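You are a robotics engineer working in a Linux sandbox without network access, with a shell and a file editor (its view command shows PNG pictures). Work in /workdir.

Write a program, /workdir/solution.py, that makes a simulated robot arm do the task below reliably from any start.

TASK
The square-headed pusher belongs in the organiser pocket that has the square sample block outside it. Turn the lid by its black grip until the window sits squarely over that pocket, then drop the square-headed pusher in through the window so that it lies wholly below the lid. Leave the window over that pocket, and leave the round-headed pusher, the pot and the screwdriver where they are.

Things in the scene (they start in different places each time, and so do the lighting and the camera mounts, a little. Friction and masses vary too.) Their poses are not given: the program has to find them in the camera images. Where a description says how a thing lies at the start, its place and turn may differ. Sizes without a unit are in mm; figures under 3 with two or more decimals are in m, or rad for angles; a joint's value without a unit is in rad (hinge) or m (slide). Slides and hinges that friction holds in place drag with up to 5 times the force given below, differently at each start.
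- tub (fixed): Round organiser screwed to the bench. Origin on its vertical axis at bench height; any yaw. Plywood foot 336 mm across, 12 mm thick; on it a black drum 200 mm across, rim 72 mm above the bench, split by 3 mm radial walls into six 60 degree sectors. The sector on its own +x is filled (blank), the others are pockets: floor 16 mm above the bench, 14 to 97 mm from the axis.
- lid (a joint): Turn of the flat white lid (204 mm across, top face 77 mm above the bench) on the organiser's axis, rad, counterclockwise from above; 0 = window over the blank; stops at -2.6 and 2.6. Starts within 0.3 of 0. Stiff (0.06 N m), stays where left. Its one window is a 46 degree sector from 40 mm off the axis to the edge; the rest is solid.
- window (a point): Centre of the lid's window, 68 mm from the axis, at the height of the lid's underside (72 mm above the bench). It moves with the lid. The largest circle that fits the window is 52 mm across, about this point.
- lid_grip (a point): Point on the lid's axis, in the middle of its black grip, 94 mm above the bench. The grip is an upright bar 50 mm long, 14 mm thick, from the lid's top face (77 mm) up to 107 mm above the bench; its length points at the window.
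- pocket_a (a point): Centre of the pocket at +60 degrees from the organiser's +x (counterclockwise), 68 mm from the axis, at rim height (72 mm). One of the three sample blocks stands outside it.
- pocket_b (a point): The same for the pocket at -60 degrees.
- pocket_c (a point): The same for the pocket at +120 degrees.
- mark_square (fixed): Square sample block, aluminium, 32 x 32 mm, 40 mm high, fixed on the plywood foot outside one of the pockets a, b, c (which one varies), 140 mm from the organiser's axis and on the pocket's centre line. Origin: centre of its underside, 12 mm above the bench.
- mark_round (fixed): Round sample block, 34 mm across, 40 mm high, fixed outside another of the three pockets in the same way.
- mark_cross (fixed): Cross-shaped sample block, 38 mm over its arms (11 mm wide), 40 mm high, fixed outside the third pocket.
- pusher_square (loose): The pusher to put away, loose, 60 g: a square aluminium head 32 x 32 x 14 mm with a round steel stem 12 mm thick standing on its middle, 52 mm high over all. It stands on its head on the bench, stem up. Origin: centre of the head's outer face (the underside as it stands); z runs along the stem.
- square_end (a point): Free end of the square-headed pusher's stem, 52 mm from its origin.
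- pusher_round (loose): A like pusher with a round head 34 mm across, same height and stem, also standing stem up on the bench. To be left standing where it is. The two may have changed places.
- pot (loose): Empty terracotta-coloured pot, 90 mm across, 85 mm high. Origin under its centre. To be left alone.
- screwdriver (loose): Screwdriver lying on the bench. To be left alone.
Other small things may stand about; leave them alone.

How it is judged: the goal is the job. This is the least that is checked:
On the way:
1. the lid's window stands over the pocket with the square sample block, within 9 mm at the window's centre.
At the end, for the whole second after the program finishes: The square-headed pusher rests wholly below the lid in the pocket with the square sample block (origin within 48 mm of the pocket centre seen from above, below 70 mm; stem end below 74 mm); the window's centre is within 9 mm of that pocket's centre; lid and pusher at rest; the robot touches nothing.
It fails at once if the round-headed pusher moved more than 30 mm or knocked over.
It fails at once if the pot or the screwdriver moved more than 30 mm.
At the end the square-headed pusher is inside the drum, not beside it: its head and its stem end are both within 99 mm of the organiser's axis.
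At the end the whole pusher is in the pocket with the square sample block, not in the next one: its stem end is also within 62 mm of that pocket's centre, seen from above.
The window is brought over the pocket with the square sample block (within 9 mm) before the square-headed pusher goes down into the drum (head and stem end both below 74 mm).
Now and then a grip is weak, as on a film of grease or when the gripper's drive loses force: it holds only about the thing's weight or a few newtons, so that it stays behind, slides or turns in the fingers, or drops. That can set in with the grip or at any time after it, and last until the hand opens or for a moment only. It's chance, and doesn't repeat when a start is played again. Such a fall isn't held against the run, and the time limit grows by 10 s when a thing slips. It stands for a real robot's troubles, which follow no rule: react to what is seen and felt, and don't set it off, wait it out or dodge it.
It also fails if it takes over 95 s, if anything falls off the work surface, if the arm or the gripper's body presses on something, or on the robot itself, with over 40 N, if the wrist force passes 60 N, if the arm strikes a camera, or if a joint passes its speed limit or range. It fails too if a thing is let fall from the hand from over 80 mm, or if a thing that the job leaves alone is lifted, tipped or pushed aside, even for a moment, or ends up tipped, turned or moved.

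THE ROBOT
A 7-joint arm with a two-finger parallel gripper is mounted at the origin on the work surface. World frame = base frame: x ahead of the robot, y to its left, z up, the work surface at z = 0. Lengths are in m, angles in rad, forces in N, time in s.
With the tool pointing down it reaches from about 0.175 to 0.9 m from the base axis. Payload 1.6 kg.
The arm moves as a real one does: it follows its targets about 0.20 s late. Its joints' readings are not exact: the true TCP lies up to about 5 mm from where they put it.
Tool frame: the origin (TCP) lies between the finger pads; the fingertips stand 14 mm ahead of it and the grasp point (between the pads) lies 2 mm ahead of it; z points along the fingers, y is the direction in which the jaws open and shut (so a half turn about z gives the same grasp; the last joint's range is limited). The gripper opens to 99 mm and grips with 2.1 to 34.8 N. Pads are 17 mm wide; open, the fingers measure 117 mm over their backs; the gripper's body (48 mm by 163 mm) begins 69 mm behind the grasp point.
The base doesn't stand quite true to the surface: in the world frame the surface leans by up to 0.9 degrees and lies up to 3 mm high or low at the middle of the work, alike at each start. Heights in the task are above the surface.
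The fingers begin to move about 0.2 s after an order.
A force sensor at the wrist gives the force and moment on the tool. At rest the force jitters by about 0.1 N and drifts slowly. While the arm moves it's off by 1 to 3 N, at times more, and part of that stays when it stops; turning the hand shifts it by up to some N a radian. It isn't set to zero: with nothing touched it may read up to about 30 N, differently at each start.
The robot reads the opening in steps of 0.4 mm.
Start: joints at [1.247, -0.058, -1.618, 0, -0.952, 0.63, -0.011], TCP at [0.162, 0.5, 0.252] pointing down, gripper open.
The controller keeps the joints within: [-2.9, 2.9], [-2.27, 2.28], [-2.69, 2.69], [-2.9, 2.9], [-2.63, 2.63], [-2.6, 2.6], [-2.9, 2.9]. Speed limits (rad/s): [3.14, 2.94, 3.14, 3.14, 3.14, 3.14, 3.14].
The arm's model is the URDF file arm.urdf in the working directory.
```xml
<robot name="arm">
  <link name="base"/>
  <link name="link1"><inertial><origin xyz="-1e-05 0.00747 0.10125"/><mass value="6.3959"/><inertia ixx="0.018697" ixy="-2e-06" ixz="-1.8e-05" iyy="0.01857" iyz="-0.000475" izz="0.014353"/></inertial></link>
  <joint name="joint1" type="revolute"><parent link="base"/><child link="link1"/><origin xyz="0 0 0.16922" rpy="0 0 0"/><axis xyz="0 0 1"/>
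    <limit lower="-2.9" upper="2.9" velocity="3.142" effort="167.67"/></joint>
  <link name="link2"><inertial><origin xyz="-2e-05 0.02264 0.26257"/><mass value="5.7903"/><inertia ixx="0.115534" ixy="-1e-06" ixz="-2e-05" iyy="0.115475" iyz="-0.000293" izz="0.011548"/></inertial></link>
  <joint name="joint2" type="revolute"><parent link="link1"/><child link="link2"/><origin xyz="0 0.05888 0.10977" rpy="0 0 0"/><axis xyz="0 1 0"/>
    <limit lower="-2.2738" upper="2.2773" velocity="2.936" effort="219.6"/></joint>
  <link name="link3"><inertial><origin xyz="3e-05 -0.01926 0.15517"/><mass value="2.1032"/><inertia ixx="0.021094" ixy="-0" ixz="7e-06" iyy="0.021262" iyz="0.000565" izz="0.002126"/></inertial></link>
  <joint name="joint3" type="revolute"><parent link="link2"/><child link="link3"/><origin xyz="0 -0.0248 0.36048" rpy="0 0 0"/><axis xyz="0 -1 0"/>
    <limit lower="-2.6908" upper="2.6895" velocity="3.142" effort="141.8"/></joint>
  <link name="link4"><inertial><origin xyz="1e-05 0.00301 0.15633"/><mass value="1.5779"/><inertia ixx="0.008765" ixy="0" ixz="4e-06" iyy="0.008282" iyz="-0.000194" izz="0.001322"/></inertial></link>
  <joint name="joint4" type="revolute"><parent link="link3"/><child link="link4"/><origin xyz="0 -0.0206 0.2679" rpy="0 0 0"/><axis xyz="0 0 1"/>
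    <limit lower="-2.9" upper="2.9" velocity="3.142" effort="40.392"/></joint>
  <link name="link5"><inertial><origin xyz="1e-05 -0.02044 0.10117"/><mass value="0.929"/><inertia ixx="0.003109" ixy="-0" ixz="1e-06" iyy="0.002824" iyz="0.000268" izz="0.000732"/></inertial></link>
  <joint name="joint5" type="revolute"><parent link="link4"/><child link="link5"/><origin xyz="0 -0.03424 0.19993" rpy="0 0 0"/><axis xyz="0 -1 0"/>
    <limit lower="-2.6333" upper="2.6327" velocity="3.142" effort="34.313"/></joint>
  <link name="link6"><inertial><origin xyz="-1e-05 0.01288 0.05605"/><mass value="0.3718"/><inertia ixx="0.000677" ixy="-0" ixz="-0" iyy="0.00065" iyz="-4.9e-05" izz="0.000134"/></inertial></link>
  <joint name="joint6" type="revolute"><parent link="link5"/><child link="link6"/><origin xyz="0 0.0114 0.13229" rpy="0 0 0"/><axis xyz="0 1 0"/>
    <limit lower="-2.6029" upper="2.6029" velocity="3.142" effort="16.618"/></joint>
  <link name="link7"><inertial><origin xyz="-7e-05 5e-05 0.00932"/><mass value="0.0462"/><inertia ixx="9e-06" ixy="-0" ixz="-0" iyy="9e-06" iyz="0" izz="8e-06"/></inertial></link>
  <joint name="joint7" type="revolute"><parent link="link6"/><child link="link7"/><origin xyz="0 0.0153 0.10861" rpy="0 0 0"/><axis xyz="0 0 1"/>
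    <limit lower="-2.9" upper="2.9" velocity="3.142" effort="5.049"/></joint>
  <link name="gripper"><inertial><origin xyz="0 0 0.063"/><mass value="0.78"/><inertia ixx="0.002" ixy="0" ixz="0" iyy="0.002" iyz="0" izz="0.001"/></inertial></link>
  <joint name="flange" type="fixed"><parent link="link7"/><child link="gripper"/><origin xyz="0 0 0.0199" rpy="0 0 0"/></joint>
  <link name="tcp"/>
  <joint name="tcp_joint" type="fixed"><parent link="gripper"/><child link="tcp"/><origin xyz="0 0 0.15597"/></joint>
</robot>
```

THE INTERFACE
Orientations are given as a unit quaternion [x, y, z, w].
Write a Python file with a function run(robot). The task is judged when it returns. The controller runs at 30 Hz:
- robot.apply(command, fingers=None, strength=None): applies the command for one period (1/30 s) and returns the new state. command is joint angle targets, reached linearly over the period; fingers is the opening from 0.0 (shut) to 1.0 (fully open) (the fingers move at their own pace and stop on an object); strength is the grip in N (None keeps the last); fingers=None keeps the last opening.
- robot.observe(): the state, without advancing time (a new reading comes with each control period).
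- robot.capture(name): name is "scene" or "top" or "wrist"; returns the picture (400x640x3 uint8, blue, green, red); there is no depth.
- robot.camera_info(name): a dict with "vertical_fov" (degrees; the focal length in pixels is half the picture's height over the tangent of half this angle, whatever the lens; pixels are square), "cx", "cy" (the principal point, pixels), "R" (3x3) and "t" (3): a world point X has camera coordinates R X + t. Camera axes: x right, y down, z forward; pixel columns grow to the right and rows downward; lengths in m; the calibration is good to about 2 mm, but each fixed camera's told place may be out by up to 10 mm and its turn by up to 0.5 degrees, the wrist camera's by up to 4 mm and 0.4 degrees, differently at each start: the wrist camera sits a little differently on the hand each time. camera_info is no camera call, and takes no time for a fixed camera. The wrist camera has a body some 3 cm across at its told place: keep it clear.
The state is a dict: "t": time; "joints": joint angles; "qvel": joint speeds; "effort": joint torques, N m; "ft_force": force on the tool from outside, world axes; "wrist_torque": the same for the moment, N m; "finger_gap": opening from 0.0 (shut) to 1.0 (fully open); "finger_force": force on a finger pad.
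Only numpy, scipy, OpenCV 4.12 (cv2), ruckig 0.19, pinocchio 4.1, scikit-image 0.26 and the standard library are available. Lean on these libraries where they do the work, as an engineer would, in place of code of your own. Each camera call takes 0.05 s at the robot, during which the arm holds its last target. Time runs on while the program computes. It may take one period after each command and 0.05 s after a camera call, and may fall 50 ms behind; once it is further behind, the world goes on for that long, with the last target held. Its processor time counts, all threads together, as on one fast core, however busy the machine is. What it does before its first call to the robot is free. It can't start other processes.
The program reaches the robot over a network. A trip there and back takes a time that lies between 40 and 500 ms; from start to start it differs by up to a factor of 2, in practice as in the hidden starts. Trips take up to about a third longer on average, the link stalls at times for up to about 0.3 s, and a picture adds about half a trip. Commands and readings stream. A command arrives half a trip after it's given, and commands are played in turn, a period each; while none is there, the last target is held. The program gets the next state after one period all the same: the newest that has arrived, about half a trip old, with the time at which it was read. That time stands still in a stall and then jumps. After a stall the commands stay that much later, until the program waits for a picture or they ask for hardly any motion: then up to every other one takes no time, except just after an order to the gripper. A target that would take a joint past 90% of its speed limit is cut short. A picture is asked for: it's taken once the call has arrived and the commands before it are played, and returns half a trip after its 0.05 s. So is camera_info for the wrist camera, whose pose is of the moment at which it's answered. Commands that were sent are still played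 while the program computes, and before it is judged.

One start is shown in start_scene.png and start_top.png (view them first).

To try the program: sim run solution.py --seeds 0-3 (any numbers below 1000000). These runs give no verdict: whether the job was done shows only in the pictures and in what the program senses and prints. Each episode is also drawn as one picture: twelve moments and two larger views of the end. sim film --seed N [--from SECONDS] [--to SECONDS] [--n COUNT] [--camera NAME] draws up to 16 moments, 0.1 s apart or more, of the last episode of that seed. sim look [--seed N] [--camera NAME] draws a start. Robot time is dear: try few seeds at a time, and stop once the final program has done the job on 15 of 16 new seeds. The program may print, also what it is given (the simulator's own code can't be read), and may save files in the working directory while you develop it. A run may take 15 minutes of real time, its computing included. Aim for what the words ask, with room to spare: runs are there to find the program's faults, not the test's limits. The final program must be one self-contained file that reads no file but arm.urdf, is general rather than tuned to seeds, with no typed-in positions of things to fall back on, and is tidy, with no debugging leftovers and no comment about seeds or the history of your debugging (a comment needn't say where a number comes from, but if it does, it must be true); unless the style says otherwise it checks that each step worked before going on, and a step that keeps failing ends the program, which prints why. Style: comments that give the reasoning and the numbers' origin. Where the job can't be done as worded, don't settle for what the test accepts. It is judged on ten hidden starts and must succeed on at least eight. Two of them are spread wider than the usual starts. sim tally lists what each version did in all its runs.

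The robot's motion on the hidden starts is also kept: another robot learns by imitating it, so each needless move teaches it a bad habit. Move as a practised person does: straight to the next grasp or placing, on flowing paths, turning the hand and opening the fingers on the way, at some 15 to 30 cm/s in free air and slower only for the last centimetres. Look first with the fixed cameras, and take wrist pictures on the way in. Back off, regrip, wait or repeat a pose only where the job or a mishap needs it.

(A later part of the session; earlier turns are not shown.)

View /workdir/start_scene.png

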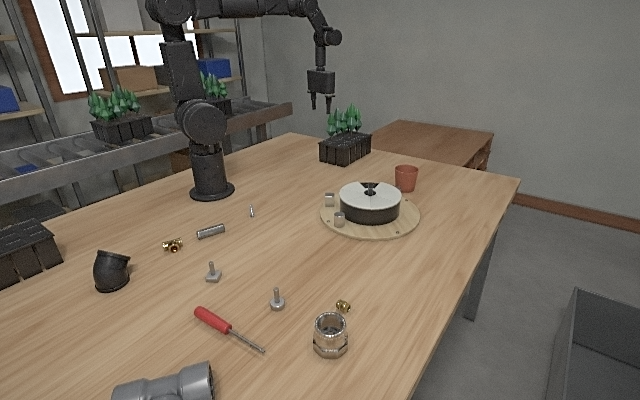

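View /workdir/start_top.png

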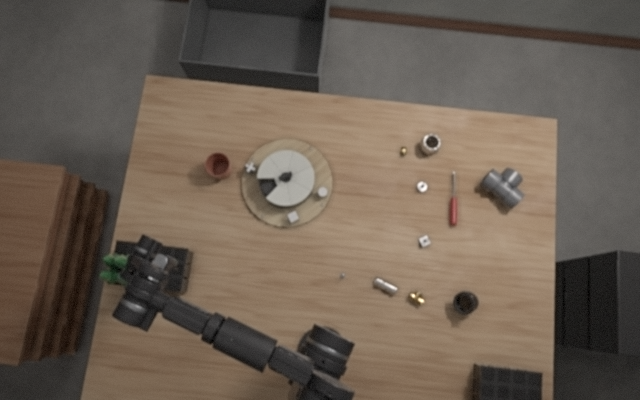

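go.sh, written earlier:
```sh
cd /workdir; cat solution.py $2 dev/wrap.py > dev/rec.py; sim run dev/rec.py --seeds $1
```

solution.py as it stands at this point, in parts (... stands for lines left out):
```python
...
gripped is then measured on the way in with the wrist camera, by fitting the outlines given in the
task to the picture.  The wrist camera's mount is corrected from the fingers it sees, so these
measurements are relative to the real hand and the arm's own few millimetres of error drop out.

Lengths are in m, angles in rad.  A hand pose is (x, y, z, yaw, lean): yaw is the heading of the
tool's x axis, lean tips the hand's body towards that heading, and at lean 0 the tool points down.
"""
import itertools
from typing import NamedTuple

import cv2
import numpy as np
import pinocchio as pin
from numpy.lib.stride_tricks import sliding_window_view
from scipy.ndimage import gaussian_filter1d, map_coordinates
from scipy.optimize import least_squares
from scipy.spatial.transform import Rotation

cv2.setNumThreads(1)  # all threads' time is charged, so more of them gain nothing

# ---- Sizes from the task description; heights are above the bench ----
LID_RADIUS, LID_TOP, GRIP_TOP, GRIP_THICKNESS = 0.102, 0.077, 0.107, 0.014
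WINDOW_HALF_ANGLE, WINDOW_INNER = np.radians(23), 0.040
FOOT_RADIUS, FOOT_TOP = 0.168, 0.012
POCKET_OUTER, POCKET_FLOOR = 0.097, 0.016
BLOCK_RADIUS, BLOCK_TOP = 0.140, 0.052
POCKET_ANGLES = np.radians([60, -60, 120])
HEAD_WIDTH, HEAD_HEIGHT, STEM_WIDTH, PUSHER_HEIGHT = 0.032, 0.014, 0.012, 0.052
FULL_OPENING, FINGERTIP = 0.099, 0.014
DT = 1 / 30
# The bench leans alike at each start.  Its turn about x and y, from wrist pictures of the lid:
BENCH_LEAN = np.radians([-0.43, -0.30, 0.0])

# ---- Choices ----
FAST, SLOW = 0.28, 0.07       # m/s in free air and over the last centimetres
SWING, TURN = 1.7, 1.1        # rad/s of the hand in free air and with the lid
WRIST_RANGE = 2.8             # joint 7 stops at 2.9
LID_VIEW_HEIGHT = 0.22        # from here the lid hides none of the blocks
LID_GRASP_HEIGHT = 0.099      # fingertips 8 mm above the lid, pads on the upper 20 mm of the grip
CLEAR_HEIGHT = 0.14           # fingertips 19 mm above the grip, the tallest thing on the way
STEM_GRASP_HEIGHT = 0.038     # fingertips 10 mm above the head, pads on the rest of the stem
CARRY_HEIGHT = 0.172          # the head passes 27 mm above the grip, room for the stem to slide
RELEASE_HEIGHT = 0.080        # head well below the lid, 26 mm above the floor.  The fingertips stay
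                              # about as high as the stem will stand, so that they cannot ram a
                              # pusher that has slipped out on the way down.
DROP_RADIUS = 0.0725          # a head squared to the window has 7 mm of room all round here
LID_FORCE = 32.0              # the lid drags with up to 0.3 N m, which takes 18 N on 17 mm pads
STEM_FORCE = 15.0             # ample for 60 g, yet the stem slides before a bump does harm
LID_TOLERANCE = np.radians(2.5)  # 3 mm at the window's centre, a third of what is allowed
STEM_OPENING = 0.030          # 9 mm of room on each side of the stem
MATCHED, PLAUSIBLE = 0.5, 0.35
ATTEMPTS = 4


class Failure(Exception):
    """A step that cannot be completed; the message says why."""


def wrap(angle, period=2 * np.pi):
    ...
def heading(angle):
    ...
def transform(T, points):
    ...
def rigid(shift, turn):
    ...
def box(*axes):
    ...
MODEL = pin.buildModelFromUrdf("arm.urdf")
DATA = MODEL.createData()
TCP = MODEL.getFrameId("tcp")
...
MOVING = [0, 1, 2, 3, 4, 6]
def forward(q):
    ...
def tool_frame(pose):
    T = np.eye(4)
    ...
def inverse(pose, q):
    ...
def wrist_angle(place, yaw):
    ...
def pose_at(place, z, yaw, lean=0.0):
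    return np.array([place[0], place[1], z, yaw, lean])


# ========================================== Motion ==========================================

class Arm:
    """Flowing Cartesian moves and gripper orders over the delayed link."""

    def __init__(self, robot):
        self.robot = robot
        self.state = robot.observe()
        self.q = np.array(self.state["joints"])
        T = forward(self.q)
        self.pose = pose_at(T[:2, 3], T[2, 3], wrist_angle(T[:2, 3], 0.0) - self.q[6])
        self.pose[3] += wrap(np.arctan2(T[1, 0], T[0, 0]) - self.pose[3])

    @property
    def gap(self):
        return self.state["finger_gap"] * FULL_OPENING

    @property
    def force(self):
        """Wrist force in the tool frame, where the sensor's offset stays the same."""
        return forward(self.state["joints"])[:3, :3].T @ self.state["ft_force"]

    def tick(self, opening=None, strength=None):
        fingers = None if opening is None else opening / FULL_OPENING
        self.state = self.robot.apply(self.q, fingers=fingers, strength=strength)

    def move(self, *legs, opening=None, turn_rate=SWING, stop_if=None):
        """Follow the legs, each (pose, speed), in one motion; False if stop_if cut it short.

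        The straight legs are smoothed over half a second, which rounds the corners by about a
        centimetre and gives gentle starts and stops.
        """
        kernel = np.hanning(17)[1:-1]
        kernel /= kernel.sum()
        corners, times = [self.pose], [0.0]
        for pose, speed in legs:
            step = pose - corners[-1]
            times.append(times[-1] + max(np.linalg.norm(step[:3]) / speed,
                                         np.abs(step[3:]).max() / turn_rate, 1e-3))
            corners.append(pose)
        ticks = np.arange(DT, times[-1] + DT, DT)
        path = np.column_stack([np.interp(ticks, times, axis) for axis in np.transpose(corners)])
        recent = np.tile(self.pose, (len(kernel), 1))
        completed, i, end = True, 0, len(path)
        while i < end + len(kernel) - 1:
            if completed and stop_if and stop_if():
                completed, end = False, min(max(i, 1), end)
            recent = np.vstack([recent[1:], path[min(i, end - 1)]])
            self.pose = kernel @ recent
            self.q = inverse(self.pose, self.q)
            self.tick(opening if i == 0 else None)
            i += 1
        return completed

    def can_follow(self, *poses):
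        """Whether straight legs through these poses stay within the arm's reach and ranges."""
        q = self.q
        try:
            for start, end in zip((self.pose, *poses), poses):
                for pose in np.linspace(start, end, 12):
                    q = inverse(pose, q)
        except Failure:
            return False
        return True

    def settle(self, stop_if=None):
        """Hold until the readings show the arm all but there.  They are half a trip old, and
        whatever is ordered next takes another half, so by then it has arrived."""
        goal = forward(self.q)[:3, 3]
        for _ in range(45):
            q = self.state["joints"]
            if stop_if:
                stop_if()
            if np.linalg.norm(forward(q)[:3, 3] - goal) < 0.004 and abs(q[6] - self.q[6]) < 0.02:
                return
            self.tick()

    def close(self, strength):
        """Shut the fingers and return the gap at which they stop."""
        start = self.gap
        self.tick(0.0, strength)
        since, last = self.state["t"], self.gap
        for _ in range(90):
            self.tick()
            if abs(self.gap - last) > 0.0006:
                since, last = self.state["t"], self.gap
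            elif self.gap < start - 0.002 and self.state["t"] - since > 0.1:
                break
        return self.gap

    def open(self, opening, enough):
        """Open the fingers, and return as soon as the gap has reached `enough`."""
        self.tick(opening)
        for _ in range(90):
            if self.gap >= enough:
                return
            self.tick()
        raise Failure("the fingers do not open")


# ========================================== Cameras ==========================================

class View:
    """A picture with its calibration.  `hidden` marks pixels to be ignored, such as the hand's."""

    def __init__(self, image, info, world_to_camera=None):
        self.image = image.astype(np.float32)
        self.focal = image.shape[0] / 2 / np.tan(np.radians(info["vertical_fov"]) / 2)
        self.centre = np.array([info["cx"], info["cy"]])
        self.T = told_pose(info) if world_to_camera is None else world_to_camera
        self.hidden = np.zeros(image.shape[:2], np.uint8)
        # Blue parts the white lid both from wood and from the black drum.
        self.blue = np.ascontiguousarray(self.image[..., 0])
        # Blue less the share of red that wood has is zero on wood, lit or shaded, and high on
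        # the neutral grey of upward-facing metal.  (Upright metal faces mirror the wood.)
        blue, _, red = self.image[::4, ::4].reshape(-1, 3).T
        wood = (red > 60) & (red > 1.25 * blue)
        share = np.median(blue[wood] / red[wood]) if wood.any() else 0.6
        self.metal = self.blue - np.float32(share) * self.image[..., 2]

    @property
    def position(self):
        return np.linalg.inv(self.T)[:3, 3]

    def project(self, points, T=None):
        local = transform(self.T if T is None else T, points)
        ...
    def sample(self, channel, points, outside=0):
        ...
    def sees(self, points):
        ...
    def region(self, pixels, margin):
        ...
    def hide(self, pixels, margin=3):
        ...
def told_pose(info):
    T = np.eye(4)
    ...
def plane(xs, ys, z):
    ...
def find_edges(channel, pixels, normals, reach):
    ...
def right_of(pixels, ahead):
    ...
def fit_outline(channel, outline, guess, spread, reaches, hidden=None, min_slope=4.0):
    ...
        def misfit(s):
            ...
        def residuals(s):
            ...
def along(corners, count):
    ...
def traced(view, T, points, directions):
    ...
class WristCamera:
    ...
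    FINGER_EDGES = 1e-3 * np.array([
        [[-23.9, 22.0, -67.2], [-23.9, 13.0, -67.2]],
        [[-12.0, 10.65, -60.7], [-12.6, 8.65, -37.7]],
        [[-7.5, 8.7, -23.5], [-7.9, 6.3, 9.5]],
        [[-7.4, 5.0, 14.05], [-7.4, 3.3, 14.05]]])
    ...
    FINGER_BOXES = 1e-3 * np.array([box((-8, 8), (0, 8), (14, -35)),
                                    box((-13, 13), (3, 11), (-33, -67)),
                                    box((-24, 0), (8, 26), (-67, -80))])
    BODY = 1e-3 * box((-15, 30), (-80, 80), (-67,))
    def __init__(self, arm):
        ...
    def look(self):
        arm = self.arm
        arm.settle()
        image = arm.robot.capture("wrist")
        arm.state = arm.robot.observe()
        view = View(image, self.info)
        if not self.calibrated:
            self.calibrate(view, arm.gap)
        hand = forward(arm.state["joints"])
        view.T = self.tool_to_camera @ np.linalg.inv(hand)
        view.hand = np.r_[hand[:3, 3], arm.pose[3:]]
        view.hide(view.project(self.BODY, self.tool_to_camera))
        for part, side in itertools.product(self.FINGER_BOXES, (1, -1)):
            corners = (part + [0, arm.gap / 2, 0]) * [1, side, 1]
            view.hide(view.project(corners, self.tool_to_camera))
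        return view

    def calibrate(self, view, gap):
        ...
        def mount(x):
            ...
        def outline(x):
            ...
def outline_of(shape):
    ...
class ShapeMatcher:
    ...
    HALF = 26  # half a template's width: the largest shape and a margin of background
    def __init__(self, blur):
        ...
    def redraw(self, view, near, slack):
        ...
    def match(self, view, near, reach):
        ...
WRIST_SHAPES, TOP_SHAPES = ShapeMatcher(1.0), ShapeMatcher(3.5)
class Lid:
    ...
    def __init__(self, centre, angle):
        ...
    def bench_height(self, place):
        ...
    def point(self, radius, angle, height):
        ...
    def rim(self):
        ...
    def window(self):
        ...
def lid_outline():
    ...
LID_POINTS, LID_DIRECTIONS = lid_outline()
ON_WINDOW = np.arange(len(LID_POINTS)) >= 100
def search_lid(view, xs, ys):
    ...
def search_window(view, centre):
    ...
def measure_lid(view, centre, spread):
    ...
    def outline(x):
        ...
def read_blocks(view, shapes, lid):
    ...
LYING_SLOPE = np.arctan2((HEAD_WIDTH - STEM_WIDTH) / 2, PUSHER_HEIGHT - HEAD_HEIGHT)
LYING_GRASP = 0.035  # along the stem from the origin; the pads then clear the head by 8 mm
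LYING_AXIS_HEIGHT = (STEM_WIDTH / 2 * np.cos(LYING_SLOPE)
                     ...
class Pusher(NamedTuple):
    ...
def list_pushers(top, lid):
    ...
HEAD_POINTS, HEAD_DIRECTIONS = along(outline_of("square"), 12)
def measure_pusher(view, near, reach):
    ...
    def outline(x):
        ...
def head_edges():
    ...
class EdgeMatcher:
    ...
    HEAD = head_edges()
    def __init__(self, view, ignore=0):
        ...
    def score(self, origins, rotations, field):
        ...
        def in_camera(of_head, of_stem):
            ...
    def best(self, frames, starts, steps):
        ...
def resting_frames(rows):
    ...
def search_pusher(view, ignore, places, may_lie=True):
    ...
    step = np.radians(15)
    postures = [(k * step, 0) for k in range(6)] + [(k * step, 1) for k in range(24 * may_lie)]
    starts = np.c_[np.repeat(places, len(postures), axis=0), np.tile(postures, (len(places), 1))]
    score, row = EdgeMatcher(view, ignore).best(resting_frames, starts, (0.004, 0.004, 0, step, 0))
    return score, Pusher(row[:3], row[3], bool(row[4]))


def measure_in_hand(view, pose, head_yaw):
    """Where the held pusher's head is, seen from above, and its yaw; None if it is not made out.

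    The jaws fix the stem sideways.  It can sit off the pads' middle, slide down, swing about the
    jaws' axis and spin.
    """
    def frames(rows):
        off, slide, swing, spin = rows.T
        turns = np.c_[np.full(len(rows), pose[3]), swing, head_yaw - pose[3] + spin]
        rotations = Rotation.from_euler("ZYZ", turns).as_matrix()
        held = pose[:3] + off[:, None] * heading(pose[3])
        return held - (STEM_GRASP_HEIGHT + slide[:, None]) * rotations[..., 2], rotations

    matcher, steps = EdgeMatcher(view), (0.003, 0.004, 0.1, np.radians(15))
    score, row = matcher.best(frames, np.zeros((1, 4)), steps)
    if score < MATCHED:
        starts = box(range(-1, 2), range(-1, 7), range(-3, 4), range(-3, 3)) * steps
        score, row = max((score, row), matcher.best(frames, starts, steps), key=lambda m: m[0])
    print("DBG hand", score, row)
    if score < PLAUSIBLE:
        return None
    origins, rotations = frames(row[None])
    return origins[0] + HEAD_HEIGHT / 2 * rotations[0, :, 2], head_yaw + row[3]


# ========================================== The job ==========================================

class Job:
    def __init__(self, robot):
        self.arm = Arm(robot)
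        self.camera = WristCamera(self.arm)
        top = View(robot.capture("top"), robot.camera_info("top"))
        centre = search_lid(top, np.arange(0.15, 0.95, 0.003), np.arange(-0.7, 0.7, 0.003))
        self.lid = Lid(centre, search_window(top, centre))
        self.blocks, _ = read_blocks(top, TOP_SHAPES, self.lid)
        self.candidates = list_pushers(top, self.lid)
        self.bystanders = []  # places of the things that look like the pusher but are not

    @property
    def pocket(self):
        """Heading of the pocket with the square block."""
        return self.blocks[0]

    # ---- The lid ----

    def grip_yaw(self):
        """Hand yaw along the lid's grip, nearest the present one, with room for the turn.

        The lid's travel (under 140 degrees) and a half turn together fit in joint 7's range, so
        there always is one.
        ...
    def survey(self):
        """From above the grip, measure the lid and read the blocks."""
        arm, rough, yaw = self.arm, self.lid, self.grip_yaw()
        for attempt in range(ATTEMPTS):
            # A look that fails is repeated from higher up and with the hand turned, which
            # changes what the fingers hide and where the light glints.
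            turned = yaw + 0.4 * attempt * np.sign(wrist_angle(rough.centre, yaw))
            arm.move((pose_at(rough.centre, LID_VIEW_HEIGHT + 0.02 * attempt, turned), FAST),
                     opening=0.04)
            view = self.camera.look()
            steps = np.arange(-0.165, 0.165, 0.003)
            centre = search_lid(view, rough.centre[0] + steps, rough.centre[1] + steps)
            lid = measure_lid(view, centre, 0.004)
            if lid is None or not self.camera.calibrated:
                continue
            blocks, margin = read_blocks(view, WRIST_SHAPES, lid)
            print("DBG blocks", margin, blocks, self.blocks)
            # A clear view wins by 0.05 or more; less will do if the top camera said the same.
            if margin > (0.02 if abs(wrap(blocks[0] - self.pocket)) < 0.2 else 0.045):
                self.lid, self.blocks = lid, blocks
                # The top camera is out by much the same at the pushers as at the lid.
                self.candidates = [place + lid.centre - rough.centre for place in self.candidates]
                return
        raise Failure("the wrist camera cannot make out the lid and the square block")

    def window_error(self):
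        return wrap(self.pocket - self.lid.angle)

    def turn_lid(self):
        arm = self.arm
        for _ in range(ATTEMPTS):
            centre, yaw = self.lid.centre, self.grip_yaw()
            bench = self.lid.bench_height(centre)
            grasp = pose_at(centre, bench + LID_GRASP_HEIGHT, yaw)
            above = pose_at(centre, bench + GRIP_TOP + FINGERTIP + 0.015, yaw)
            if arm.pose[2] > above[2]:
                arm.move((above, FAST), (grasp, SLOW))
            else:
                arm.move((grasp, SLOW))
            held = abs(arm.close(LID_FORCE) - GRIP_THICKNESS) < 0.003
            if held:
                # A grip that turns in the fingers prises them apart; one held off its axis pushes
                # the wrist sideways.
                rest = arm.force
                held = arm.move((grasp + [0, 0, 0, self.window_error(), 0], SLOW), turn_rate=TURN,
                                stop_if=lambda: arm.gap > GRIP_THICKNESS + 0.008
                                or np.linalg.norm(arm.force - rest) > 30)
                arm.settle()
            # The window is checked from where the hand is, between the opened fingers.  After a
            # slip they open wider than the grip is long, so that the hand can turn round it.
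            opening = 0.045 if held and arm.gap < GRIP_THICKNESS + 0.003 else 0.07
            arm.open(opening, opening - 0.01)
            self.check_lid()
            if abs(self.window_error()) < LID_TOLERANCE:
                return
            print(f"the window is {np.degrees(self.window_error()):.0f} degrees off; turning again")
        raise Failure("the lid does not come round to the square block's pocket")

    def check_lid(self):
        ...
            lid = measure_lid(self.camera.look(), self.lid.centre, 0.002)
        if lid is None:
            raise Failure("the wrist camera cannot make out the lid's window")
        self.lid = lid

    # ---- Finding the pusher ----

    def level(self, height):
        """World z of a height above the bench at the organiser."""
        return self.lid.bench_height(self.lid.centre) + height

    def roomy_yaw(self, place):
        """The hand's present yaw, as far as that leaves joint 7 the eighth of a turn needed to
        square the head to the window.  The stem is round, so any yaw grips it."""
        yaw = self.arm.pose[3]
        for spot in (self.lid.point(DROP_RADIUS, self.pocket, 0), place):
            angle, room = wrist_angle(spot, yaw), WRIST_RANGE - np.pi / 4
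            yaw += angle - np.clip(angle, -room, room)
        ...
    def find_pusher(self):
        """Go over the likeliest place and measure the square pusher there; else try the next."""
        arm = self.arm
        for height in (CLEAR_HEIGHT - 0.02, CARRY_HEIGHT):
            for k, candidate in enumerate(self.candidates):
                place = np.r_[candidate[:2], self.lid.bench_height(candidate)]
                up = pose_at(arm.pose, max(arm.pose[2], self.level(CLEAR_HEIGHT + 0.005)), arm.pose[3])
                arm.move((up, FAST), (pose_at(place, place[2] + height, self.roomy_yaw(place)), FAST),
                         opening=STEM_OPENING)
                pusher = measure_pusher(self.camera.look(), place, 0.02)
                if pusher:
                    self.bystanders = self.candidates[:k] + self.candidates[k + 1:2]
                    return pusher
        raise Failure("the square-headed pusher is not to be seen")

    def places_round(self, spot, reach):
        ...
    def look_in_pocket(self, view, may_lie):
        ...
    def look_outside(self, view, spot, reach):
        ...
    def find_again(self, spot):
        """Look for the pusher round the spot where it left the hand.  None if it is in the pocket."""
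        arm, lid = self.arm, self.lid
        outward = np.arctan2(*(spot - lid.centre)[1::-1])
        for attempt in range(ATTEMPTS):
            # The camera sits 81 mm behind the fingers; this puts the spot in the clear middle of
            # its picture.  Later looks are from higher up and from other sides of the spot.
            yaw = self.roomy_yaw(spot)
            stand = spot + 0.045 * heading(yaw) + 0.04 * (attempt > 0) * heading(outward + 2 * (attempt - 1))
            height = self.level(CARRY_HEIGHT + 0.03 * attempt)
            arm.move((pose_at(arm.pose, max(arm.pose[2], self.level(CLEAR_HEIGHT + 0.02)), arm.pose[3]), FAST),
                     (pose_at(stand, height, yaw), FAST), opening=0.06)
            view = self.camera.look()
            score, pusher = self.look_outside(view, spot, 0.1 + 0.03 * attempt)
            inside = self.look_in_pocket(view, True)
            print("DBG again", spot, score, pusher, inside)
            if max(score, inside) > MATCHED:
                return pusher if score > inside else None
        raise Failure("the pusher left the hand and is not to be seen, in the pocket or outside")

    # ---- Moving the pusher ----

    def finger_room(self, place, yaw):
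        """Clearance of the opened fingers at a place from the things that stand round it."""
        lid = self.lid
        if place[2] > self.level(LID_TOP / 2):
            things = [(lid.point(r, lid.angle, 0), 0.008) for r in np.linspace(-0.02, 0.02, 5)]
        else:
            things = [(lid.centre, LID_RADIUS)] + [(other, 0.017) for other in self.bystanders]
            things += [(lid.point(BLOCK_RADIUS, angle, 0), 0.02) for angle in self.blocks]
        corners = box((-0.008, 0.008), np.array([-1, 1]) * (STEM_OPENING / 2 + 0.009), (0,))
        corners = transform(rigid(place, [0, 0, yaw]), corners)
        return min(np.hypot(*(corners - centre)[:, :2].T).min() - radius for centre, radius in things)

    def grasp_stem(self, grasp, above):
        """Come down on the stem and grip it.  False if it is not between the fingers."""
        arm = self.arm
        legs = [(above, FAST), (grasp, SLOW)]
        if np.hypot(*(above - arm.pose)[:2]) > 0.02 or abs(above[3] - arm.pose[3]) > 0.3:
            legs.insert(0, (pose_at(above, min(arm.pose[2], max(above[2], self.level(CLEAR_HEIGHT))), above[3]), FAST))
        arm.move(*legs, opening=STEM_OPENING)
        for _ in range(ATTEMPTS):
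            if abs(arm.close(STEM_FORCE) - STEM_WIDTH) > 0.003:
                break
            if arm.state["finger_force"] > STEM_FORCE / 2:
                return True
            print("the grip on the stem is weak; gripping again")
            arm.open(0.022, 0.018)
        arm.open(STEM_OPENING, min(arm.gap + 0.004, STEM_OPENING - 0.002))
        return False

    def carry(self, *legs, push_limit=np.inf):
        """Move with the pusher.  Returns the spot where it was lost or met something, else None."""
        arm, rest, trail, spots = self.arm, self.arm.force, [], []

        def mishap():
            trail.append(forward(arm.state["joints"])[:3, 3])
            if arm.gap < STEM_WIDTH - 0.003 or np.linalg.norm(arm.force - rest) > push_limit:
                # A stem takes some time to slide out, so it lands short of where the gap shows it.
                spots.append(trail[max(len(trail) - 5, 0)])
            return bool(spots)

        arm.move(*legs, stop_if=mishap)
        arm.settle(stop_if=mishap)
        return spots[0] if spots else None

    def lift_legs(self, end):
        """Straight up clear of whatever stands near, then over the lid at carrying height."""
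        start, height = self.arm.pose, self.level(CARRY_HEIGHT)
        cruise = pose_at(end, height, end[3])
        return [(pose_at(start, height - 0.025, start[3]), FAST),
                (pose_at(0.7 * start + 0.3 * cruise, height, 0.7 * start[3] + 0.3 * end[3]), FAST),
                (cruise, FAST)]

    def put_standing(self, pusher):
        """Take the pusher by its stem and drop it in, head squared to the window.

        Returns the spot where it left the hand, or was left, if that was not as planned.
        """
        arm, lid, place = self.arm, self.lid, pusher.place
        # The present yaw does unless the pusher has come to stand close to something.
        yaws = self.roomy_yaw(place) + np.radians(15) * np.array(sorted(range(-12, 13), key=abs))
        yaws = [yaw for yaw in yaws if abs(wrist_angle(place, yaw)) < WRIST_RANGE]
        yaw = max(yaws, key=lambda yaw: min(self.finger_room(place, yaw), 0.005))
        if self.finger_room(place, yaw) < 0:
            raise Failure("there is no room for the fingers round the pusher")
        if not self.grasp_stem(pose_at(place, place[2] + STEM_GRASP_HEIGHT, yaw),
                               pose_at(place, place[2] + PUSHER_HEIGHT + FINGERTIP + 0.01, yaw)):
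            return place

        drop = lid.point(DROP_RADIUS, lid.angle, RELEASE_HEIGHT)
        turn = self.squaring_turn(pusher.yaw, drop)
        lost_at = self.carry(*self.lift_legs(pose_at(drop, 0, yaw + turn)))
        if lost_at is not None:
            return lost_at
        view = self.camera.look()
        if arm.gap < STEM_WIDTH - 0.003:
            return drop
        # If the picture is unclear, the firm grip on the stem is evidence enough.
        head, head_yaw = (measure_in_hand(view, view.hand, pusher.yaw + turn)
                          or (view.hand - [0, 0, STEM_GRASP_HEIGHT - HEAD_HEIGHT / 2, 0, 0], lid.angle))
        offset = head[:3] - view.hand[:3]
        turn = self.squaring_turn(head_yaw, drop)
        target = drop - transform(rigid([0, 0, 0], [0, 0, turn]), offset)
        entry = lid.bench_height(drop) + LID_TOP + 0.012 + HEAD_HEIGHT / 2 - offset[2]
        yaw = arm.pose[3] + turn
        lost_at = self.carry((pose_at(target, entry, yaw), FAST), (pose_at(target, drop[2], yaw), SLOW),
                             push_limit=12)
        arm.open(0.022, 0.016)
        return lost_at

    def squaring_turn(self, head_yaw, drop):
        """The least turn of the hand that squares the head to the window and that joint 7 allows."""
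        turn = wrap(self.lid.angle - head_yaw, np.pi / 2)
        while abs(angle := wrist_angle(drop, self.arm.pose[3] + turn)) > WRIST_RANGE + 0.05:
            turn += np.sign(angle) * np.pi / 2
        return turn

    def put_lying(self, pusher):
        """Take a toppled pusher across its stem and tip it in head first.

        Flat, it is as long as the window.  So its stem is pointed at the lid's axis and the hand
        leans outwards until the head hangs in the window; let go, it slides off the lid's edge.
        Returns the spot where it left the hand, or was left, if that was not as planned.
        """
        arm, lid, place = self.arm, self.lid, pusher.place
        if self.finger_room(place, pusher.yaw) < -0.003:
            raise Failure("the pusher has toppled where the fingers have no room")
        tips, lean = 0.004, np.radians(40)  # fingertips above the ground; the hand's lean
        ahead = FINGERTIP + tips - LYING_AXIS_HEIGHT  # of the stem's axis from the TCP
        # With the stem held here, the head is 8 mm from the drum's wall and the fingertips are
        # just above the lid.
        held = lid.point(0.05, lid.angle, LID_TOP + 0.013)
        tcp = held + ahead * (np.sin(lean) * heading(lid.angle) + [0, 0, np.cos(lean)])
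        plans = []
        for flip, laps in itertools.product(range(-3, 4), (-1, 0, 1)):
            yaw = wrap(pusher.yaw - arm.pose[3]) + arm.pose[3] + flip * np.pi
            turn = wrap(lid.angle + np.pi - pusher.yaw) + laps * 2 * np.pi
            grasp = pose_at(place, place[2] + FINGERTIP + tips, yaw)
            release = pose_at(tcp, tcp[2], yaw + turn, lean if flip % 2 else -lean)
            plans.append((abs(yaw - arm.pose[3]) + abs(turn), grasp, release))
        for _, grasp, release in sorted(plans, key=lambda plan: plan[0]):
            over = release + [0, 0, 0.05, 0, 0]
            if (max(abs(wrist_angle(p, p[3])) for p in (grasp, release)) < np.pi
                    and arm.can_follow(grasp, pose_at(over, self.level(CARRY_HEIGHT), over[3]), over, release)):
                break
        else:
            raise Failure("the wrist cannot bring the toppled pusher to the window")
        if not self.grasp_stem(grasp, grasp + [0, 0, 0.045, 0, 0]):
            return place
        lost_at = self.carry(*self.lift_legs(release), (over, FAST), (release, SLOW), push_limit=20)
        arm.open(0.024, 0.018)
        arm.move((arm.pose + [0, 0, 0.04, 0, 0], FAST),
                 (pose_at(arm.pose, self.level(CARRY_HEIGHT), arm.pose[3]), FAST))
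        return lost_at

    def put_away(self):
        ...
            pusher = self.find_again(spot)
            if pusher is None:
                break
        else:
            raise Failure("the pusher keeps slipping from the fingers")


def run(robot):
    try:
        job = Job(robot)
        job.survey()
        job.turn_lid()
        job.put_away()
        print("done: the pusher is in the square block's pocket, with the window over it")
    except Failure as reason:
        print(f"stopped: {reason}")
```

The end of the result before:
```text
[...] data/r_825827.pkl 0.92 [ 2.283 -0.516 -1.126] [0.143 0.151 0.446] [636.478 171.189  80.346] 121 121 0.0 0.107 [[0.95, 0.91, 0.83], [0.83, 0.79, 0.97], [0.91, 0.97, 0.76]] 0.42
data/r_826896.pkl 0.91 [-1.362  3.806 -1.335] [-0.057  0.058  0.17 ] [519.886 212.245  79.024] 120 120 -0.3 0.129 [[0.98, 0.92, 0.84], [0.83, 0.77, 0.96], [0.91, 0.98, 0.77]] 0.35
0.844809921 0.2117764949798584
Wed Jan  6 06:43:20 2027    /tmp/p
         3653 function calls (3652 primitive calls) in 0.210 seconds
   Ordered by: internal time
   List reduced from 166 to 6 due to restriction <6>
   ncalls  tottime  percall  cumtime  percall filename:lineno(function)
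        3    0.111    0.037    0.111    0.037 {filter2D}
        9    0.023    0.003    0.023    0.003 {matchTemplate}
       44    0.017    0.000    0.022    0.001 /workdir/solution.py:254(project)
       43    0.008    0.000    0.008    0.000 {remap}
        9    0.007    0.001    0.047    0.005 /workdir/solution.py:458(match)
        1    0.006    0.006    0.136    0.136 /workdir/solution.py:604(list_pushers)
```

```bash
cd /workdir; python3 - <<'E'
s=open('solution.py').read()
def rep(a,b,n=1):
    global s
    assert s.count(a)>=1,a
    s=s.replace(a,b)
def between(a,b,new):
    global s
    i=s.index(a); j=s.index(b,i); s=s[:i]+new+s[j:]
rep('''import itertools
from typing import NamedTuple

import cv2''','''import itertools
import os
from typing import NamedTuple

# All threads' time is charged, so more of them gain nothing.  (Read when numpy is first loaded.)
os.environ.setdefault("OPENBLAS_NUM_THREADS", "1")

import cv2''')
rep("cv2.setNumThreads(1)  # all threads' time is charged, so more of them gain nothing","cv2.setNumThreads(1)")
rep("SWING, TURN =","CREEP = 0.015                 # m/s at which a felt touch stops the hand within about a centimetre\nSWING, TURN =")
rep("MATCHED, PLAUSIBLE = 0.5, 0.35\n","RELEASE_OPENING = 0.022       # frees the stem while the fingers' backs still clear the window\nMATCHED = 0.5                 # edge score: the pusher gets 0.6 to 0.8, other things up to 0.4\n")
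rep("def settle(self, stop_if=None):","def settle(self, watch=None):")
rep('''            if stop_if:
                stop_if()
''','''            if watch:
                watch()
''')
rep('''        view.hand = np.r_[hand[:3, 3], arm.pose[3:]]
''','')
rep('''        hand = forward(arm.state["joints"])
        view.T = self.tool_to_camera @ np.linalg.inv(hand)
''','''        view.T = self.tool_to_camera @ np.linalg.inv(arm.frame)
''')
rep('''    @property
    def force(self):''','''    @property
    def frame(self):
        """The tool frame as last read."""
        return forward(self.state["joints"])

    @property
    def force(self):''')
rep('return forward(self.state["joints"])[:3, :3].T @','return self.frame[:3, :3].T @')
rep('''    @property
    def position(self):
        return np.linalg.inv(self.T)[:3, 3]

''','')
rep('''            q = self.state["joints"]
            if watch:
                watch()
            if np.linalg.norm(forward(q)[:3, 3] - goal) < 0.004 and abs(q[6] - self.q[6]) < 0.02:
''','''            if watch:
                watch()
            if (np.linalg.norm(self.frame[:3, 3] - goal) < 0.004
                    and abs(self.state["joints"][6] - self.q[6]) < 0.02):
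''')
rep('''    def can_follow(self''','''    def raised(self, z):
        """The present pose made upright and, if it is lower, raised to z."""
        return pose_at(self.pose, max(self.pose[2], z), self.pose[3])

    def can_follow(self''')
between("def measure_in_hand","# ========================================== The job",'''def measure_in_hand(view, tcp, yaw, head_yaw):
    """The held pusher, given the upright hand's place and yaw; None if it is not made out.

    The jaws fix the stem sideways, but it can sit off the pads' middle, slide down, swing about the
    jaws' axis and spin.  Returns the middle of the head, the swing and the spin.
    """
    def frames(rows):
        off, slide, swing, spin = rows.T
        turns = np.c_[np.full(len(rows), yaw), swing, head_yaw - yaw + spin]
        rotations = Rotation.from_euler("ZYZ", turns).as_matrix()
        held = tcp + off[:, None] * heading(yaw)
        return held - (STEM_GRASP_HEIGHT + slide[:, None]) * rotations[..., 2], rotations

    matcher, steps = EdgeMatcher(view), (0.003, 0.004, 0.1, np.radians(15))
    score, row = matcher.best(frames, np.zeros((1, 4)), steps)
    # Unless it plainly sits as it was gripped, try every way it may have slipped.
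    if score < MATCHED + 0.1:
        starts = box(range(-1, 2), range(-1, 7), range(-3, 4), range(-3, 3)) * steps
        slipped = matcher.best(frames, starts, steps)
        if slipped[0] > score + 0.08:
            score, row = slipped
    if score < MATCHED - 0.1:
        return None
    origins, rotations = frames(row[None])
    return origins[0] + HEAD_HEIGHT / 2 * rotations[0, :, 2], row[2], row[3]


''')
rep('''            print("DBG blocks", margin, blocks, self.blocks)
''','')
rep("A clear view wins by 0.05 or more","A clear view wins by about 0.1")
rep("else 0.045):","else 0.05):")
between("    def turn_lid(self):","            held = abs(",'''    def turn_lid(self):
        """Grip the lid, turn it and look; again if the window has not come all the way."""
        arm = self.arm
        for _ in range(ATTEMPTS):
            centre, yaw = self.lid.centre, self.grip_yaw()
            grasp = pose_at(centre, self.level(LID_GRASP_HEIGHT), yaw)
            above = pose_at(centre, self.level(GRIP_TOP + FINGERTIP + 0.015), yaw)
            if arm.pose[2] > above[2]:
                arm.move((above, FAST), (grasp, SLOW), opening=GRIP_OPENING)
            else:
                if abs(yaw - arm.pose[3]) > 0.2:
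                    arm.open(SLIP_OPENING, SLIP_OPENING - 0.01)
                arm.move((grasp, SLOW))
''')
rep('''            # The window is checked from where the hand is, between the opened fingers.  After a
            # slip they open wider than the grip is long, so that the hand can turn round it.
            opening = 0.045 if held and arm.gap < GRIP_THICKNESS + 0.003 else 0.07
''','''            # The window is checked from where the hand is, between the opened fingers.
            opening = GRIP_OPENING if held and arm.gap < GRIP_THICKNESS + 0.003 else SLIP_OPENING
''')
rep("opening=0.04)","opening=GRIP_OPENING)")
rep("STEM_OPENING = 0.030 ","GRIP_OPENING = 0.044          # 15 mm of room on each side of the grip; the window shows between\nSLIP_OPENING = 0.070          # wider than the grip is long, so that the hand can turn round it\nSTEM_OPENING = 0.030 ")
rep('''    def level(self, height):
        """World z of a height above the bench at the organiser."""
        return self.lid.bench_height(self.lid.centre) + height

''','')
rep('''    # ---- The lid ----
''','''    def level(self, height):
        """World z of a height above the bench at the organiser."""
        return self.lid.bench_height(self.lid.centre) + height

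    # ---- The lid ----
''')
rep('''                up = pose_at(arm.pose, max(arm.pose[2], self.level(CLEAR_HEIGHT + 0.005)), arm.pose[3])
                arm.move((up, FAST), (pose_at(place, place[2] + height, self.roomy_yaw(place)), FAST),
''','''                arm.move((arm.raised(self.level(CLEAR_HEIGHT)), FAST),
                         (pose_at(place, place[2] + height, self.roomy_yaw(place)), FAST),
''')
rep("(CLEAR_HEIGHT - 0.02, CARRY_HEIGHT)","(PUSHER_VIEW_HEIGHT, CARRY_HEIGHT)")
rep("CLEAR_HEIGHT = 0.14           # fingertips 19 mm above the grip, the tallest thing on the way","CLEAR_HEIGHT = 0.145          # fingertips 24 mm above the grip, the tallest thing on the way\nPUSHER_VIEW_HEIGHT = 0.12     # as low as it gets before the stem meets the fingers in the picture")
between("            yaw = self.roomy_yaw(spot)\n","            view = self.camera.look()\n            score, pusher",'''            yaw = self.roomy_yaw(spot)
            stand = spot + 0.045 * heading(yaw)
            if attempt:
                stand += 0.04 * heading(outward + 2 * np.pi / 3 * (attempt - 1))
            arm.move((arm.raised(self.level(CARRY_HEIGHT - 0.01)), FAST),
                     (pose_at(stand, self.level(CARRY_HEIGHT + 0.03 * attempt), yaw), FAST),
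                     opening=RELEASE_OPENING)
''')
rep('''            print("DBG again", spot, score, pusher, inside)
''','')
between("    def grasp_stem","        arm.move(*legs, opening",'''    def grasp_stem(self, grasp, rise):
        """Come down on the stem, slowly over the last `rise`, and grip it.  False if that fails."""
        arm, above = self.arm, grasp + [0, 0, rise, 0, 0]
        legs = [(above, FAST), (grasp, SLOW)]
        if np.hypot(*(above - arm.pose)[:2]) > 0.02 or abs(above[3] - arm.pose[3]) > 0.3:
            # Any real sideways travel or turn is made above whatever stands there.
            z = min(arm.pose[2], max(above[2], self.level(CLEAR_HEIGHT)))
            legs.insert(0, (pose_at(above, z, above[3]), FAST))
''')
rep("arm.open(0.022, 0.018)","arm.open(RELEASE_OPENING, RELEASE_OPENING - 0.004)")
between("    def carry(","    def lift_legs",'''    def holding(self):
        return self.arm.gap > STEM_WIDTH - 0.003

    def carry(self, *legs, push_limit=np.inf):
        """Move with the pusher.  Returns the spot where it was lost or met something, else None."""
        arm, rest, trail, spots = self.arm, self.arm.force, [], []

        def mishap():
            trail.append(arm.frame[:3, 3])
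            if not self.holding() or np.linalg.norm(arm.force - rest) > push_limit:
                # A stem takes some time to slide out, so it lands short of where the gap shows it.
                spots.append(trail[max(len(trail) - 5, 0)])
            return bool(spots)

        arm.move(*legs, stop_if=mishap)
        arm.settle(watch=mishap)
        return spots[0] if spots else None

''')
between("        start, height = self.arm.pose","    def put_standing",'''        start, height = self.arm.pose, self.level(CARRY_HEIGHT)
        partway = 0.7 * start + 0.3 * end
        return [(pose_at(start, height - 0.025, start[3]), FAST),
                (pose_at(partway, height, partway[3]), FAST), (pose_at(end, height, end[3]), FAST)]

''')
rep('''                               pose_at(place, place[2] + PUSHER_HEIGHT + FINGERTIP + 0.01, yaw)):''','''                               PUSHER_HEIGHT + FINGERTIP + 0.01 - STEM_GRASP_HEIGHT):''')
rep("self.grasp_stem(grasp, grasp + [0, 0, 0.045, 0, 0])","self.grasp_stem(grasp, 0.045)")
between("        view = self.camera.look()\n        if arm.gap <","    def squaring_turn",'''        view = self.camera.look()
        if not self.holding():
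            return drop
        return self.drop_in(view, drop, pusher.yaw + turn)

    def drop_in(self, view, drop, head_yaw):
        """Lower the head through the window, allowing for how it is seen to sit, and let go."""
        arm, tcp, yaw = self.arm, self.arm.frame[:3, 3], self.arm.pose[3]
        seen = measure_in_hand(view, tcp, yaw, head_yaw)
        head, swing, spin = seen or (tcp - [0, 0, STEM_GRASP_HEIGHT - HEAD_HEIGHT / 2], 0.0, 0.0)
        # A real swing is undone by leaning the hand; a small one is only the picture's noise.
        pose = pose_at(drop, drop[2], yaw + self.squaring_turn(head_yaw + spin, drop),
                       -swing if abs(swing) > 0.12 else 0.0)
        offset = tool_frame(pose)[:3, :3] @ tool_frame(arm.pose)[:3, :3].T @ (head - tcp)
        pose[:2] -= offset[:2]
        level = self.lid.bench_height(drop) + LID_TOP + HEAD_HEIGHT / 2 - offset[2]
        before, entered = (np.r_[pose[:2], max(level + dz, pose[2]), pose[3:]] for dz in (0.012, -0.012))
        # A head that was not made out enters slowly enough to be stopped by touch.
        lost_at = self.carry((before, FAST), (entered, SLOW if seen else CREEP), (pose, SLOW),
                             push_limit=12)
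        arm.open(RELEASE_OPENING, STEM_WIDTH + 0.004)
        return lost_at

''')
between("        arm.open(0.024, 0.018)","def run(robot)",'''        arm.open(RELEASE_OPENING, STEM_WIDTH + 0.006)
        return lost_at

    def put_away(self):
        """Put the pusher in, fetching it again if it gets away, until it is seen in the pocket."""
        arm, pusher = self.arm, self.find_pusher()
        for _ in range(ATTEMPTS):
            spot = self.put_lying(pusher) if pusher.lying else self.put_standing(pusher)
            if spot is None:
                # Withdraw upwards; from there the camera sees into the pocket.
                arm.move((arm.pose + [0, 0, 0.04, 0, 0], FAST),
                         (arm.raised(self.level(CARRY_HEIGHT)), FAST))
                view = self.camera.look()
                if any(self.look_in_pocket(view, may_lie) > MATCHED for may_lie in (False, True)):
                    return view
                spot = self.lid.point(DROP_RADIUS, self.lid.angle, 0)
            else:
                print("the pusher did not come along or slipped out; looking for it")
            view, pusher = self.find_again(spot)
            if pusher is None:
                return view
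        raise Failure("the pusher keeps slipping from the fingers")

    def confirm_window(self, view):
        """Turn the lid back if the last picture shows that it has been knocked round."""
        self.lid = measure_lid(view, self.lid.centre, 0.001) or self.lid
        if abs(self.window_error()) > 2 * LID_TOLERANCE:
            print("the lid has been moved; turning it back")
            self.turn_lid()
            self.arm.move((self.arm.raised(self.level(CLEAR_HEIGHT)), FAST))
            self.arm.settle()


''')
rep("return pusher if score > inside else None","return view, pusher if score > inside else None")
rep('''"""Look for the pusher round the spot where it left the hand.  None if it is in the pocket."""''','''"""Look for the pusher round the spot where it left the hand.

        Returns the picture that shows it, and the Pusher, or None if it lies in the pocket.
        """''')
rep("        job.put_away()\n","        job.confirm_window(job.put_away())\n")
open('solution.py','w').write(s)

w=open('dev/wrap.py').read()
w=w.replace("    if 'HOOK'","""    G=globals()
    def spy(owner,name,fmt):
        f=getattr(owner,name) if owner else G[name]
        def g(*a,**k):
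            o=f(*a,**k); print(' ',name,fmt(o)); return o
        setattr(owner,name,g) if owner else G.__setitem__(name,g)
    np.set_printoptions(precision=4,suppress=True)
    spy(None,'read_blocks',lambda o:(round(float(np.degrees(o[0][0])%360),1),round(float(o[1]),3)))
    spy(None,'measure_pusher',lambda o:o and (o.place,round(float(o.yaw),2)))
    spy(EdgeMatcher,'best',lambda o:(round(float(o[0]),2),o[1]))
    if 'HOOK'""")
open('dev/wrap.py','w').write(w)
E
python3 - <<'E'
import sys; sys.path.insert(0,'/workdir')
import os; os.chdir('/workdir')
from solution import *
q0=np.array([1.247, -0.058, -1.618, 0, -0.952, 0.63, -0.011])
for r in (.25,.3,.5,.7,.75,.8,.85):
  for z in (.02,.1,.22,.28):
    q=q0.copy()
    try:
        for p in np.linspace([.162,.5,.252,-1.88,0],[r,0,z,-3.14,0],30): q=inverse(p,q)
        print(r,z,q.round(2))
    except Failure as e: print(r,z,'X')
E
bash dev/go.sh 5,7,8,9,10,11 | grep -v drawn
```

```text
0.25 0.02 X
0.25 0.1 [-0.02 -0.96 -2.52  0.   -0.95  0.63 -0.03]
0.25 0.22 [-0.02 -0.9  -2.24  0.   -1.18  0.63 -0.03]
0.25 0.28 [-0.02 -0.85 -2.08  0.   -1.28  0.63 -0.03]
0.3 0.02 [-0.02 -0.66 -2.56  0.   -0.61  0.63 -0.02]
0.3 0.1 [-0.02 -0.74 -2.43  0.   -0.82  0.63 -0.02]
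0.3 0.22 [-0.02 -0.73 -2.17  0.   -1.08  0.63 -0.02]
0.3 0.28 [-0.02 -0.7  -2.02  0.   -1.19  0.63 -0.02]
0.5 0.02 [-0.01  0.04 -2.04  0.   -0.43  0.63 -0.01]
0.5 0.1 [-0.01 -0.06 -1.95  0.   -0.62  0.63 -0.01]
0.5 0.22 [-0.01 -0.13 -1.75  0.   -0.89  0.63 -0.01]
0.5 0.28 [-0.01 -0.12 -1.62  0.   -1.01  0.63 -0.01]
0.7 0.02 [-0.01  0.55 -1.41  0.   -0.56  0.63 -0.01]
0.7 0.1 [-0.01  0.48 -1.32  0.   -0.71  0.63 -0.01]
0.7 0.22 [-0.01  0.44 -1.11  0.   -0.95  0.63 -0.01]
0.7 0.28 [-0.01  0.46 -0.96  0.   -1.09  0.63 -0.01]
0.75 0.02 [-0.01  0.68 -1.21  0.   -0.62  0.63 -0.01]
0.75 0.1 [-0.01  0.63 -1.12  0.   -0.77  0.63 -0.01]
0.75 0.22 [-0.01  0.61 -0.89  0.   -1.02  0.63 -0.01]
0.75 0.28 [-0.01  0.64 -0.71  0.   -1.16  0.63 -0.01]
0.8 0.02 [-0.01  0.83 -0.97  0.   -0.7   0.63 -0.01]
0.8 0.1 [-0.01  0.79 -0.87  0.   -0.85  0.63 -0.01]
0.8 0.22 [-0.01  0.81 -0.58  0.   -1.12  0.63 -0.01]
0.8 0.28 [-0.01  0.93 -0.25  0.   -1.33  0.63 -0.01]
0.85 0.02 [-0.01  1.02 -0.67 -0.   -0.82  0.63 -0.01]
0.85 0.1 [-0.01  1.01 -0.52  0.   -0.98  0.63 -0.01]
0.85 0.22 X
0.85 0.28 X
seed 5: ran (21.87 s, 0.79 s of it while the program computed)
  peaks (forces smoothed over 0.04 s; joint_speed as a share of its limit): {'wrist_N': 13.27, 'joint_speed': 0.35}
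  printed:
      read_blocks (239.0, 0.023)
      read_blocks (238.7, 0.125)
      measure_pusher (array([ 0.5612, -0.3335,  0.0054]), 0.35)
      best (0.56, array([ 0.0014,  0.0038, -0.02  ,  0.0393]))
      best (0.58, array([0.0039, 0.0052, 0.065 , 0.0393]))
      best (0.68, array([0.4772, 0.1626, 0.0179, 0.9556, 0.    ]))
    done: the pusher is in the square block's pocket, with the window over it
    key 826896 t 20.0 lid err 0.09 lid [0.5199 0.2114 0.0792] Fmax [ 4.8 18.2 11.6] pics 6
seed 7: ran (20.47 s, 0.56 s of it while the program computed)
  peaks (forces smoothed over 0.04 s; joint_speed as a share of its limit): {'wrist_N': 6.73, 'joint_speed': 0.35}
  printed:
      read_blocks (13.0, 0.03)
      read_blocks (11.7, 0.125)
      measure_pusher (array([ 0.4349, -0.1805,  0.0042]), 0.87)
      best (0.58, array([0.0004, 0.0006, 0.015 , 0.0393]))
      best (0.6, array([-0.0045,  0.0122, -0.15  ,  0.    ]))
      best (0.75, array([0.6144, 0.1129, 0.0195, 0.1702, 0.    ]))
    done: the pusher is in the square block's pocket, with the window over it
    key 225796 t 18.8 lid err -0.1 lid [0.5512 0.1013 0.0811] Fmax [14.9  8.   6.7] pics 6
seed 8: ran (20.67 s, 0.46 s of it while the program computed)
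  peaks (forces smoothed over 0.04 s; joint_speed as a share of its limit): {'wrist_N': 6.95, 'joint_speed': 0.35}
  printed:
      read_blocks (52.4, 0.032)
      read_blocks (53.2, 0.127)
      measure_pusher (array([ 0.486 , -0.1541,  0.0041]), 0.88)
      best (0.52, array([0.0014, 0.0018, 0.03  , 0.    ]))
      best (0.53, array([0.005 , 0.0074, 0.08  , 0.    ]))
      best (0.82, array([0.5793, 0.2532, 0.0184, 1.0341, 0.    ]))
    done: the pusher is in the square block's pocket, with the window over it
    key 611478 t 18.9 lid err -0.27 lid [0.5406 0.189  0.0796] Fmax [5.4 5.  6.1] pics 6
seed 9: ran (18.87 s, 0.55 s of it while the program computed)
  peaks (forces smoothed over 0.04 s; joint_speed as a share of its limit): {'wrist_N': 6.63, 'joint_speed': 0.35}
  printed:
      read_blocks (155.3, 0.027)
      read_blocks (155.6, 0.095)
      measure_pusher (array([ 0.4193, -0.1794,  0.0034]), 0.41)
      best (0.55, array([ 0.0002,  0.0002, -0.03  , -0.0785]))
      best (0.55, array([0.0041, 0.0066, 0.02  , 0.    ]))
      best (0.69, array([0.4822, 0.0666, 0.0187, 1.2174, 0.    ]))
    done: the pusher is in the square block's pocket, with the window over it
    key 708294 t 17.2 lid err 0.68 lid [0.5444 0.0277 0.0797] Fmax [10.5 11.6 14.8] pics 6
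seed 10: ran (21.12 s, 0.35 s of it while the program computed)
  peaks (forces smoothed over 0.04 s; joint_speed as a share of its limit): {'wrist_N': 5.92, 'joint_speed': 0.33}
  printed:
      read_blocks (177.5, 0.013)
      read_blocks (178.6, 0.113)
      measure_pusher (array([ 0.5456, -0.2454,  0.0054]), 1.49)
      best (0.58, array([ 0.    , -0.0006,  0.015 ,  0.    ]))
      best (0.6, array([0.0014, 0.0052, 0.265 , 0.    ]))
      best (0.77, array([0.4864, 0.1094, 0.019 , 0.0524, 0.    ]))
    done: the pusher is in the square block's pocket, with the window over it
    key 301316 t 19.3 lid err -0.02 lid [0.5576 0.0991 0.0812] Fmax [ 9.  12.1  5.7] pics 6
seed 11: ran (21.72 s, 0.39 s of it while the program computed)
  peaks (forces smoothed over 0.04 s; joint_speed as a share of its limit): {'wrist_N': 10.32, 'joint_speed': 0.35}
  printed:
      read_blocks (331.2, 0.028)
      read_blocks (331.1, 0.121)
      measure_pusher (array([ 0.3533, -0.2527,  0.0043]), 0.69)
      best (0.43, array([ 0.002 ,  0.0038,  0.02  , -0.0393]))
      best (0.43, array([ 0.002 ,  0.0038,  0.02  , -0.0393]))
      best (0.77, array([0.5816, 0.1953, 0.0189, 1.0603, 0.    ]))
    done: the pusher is in the square block's pocket, with the window over it
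    key 440530 t 20.0 lid err 0.58 lid [0.5137 0.222  0.0797] Fmax [12.  25.4  6.6] pics 6
6 run
```

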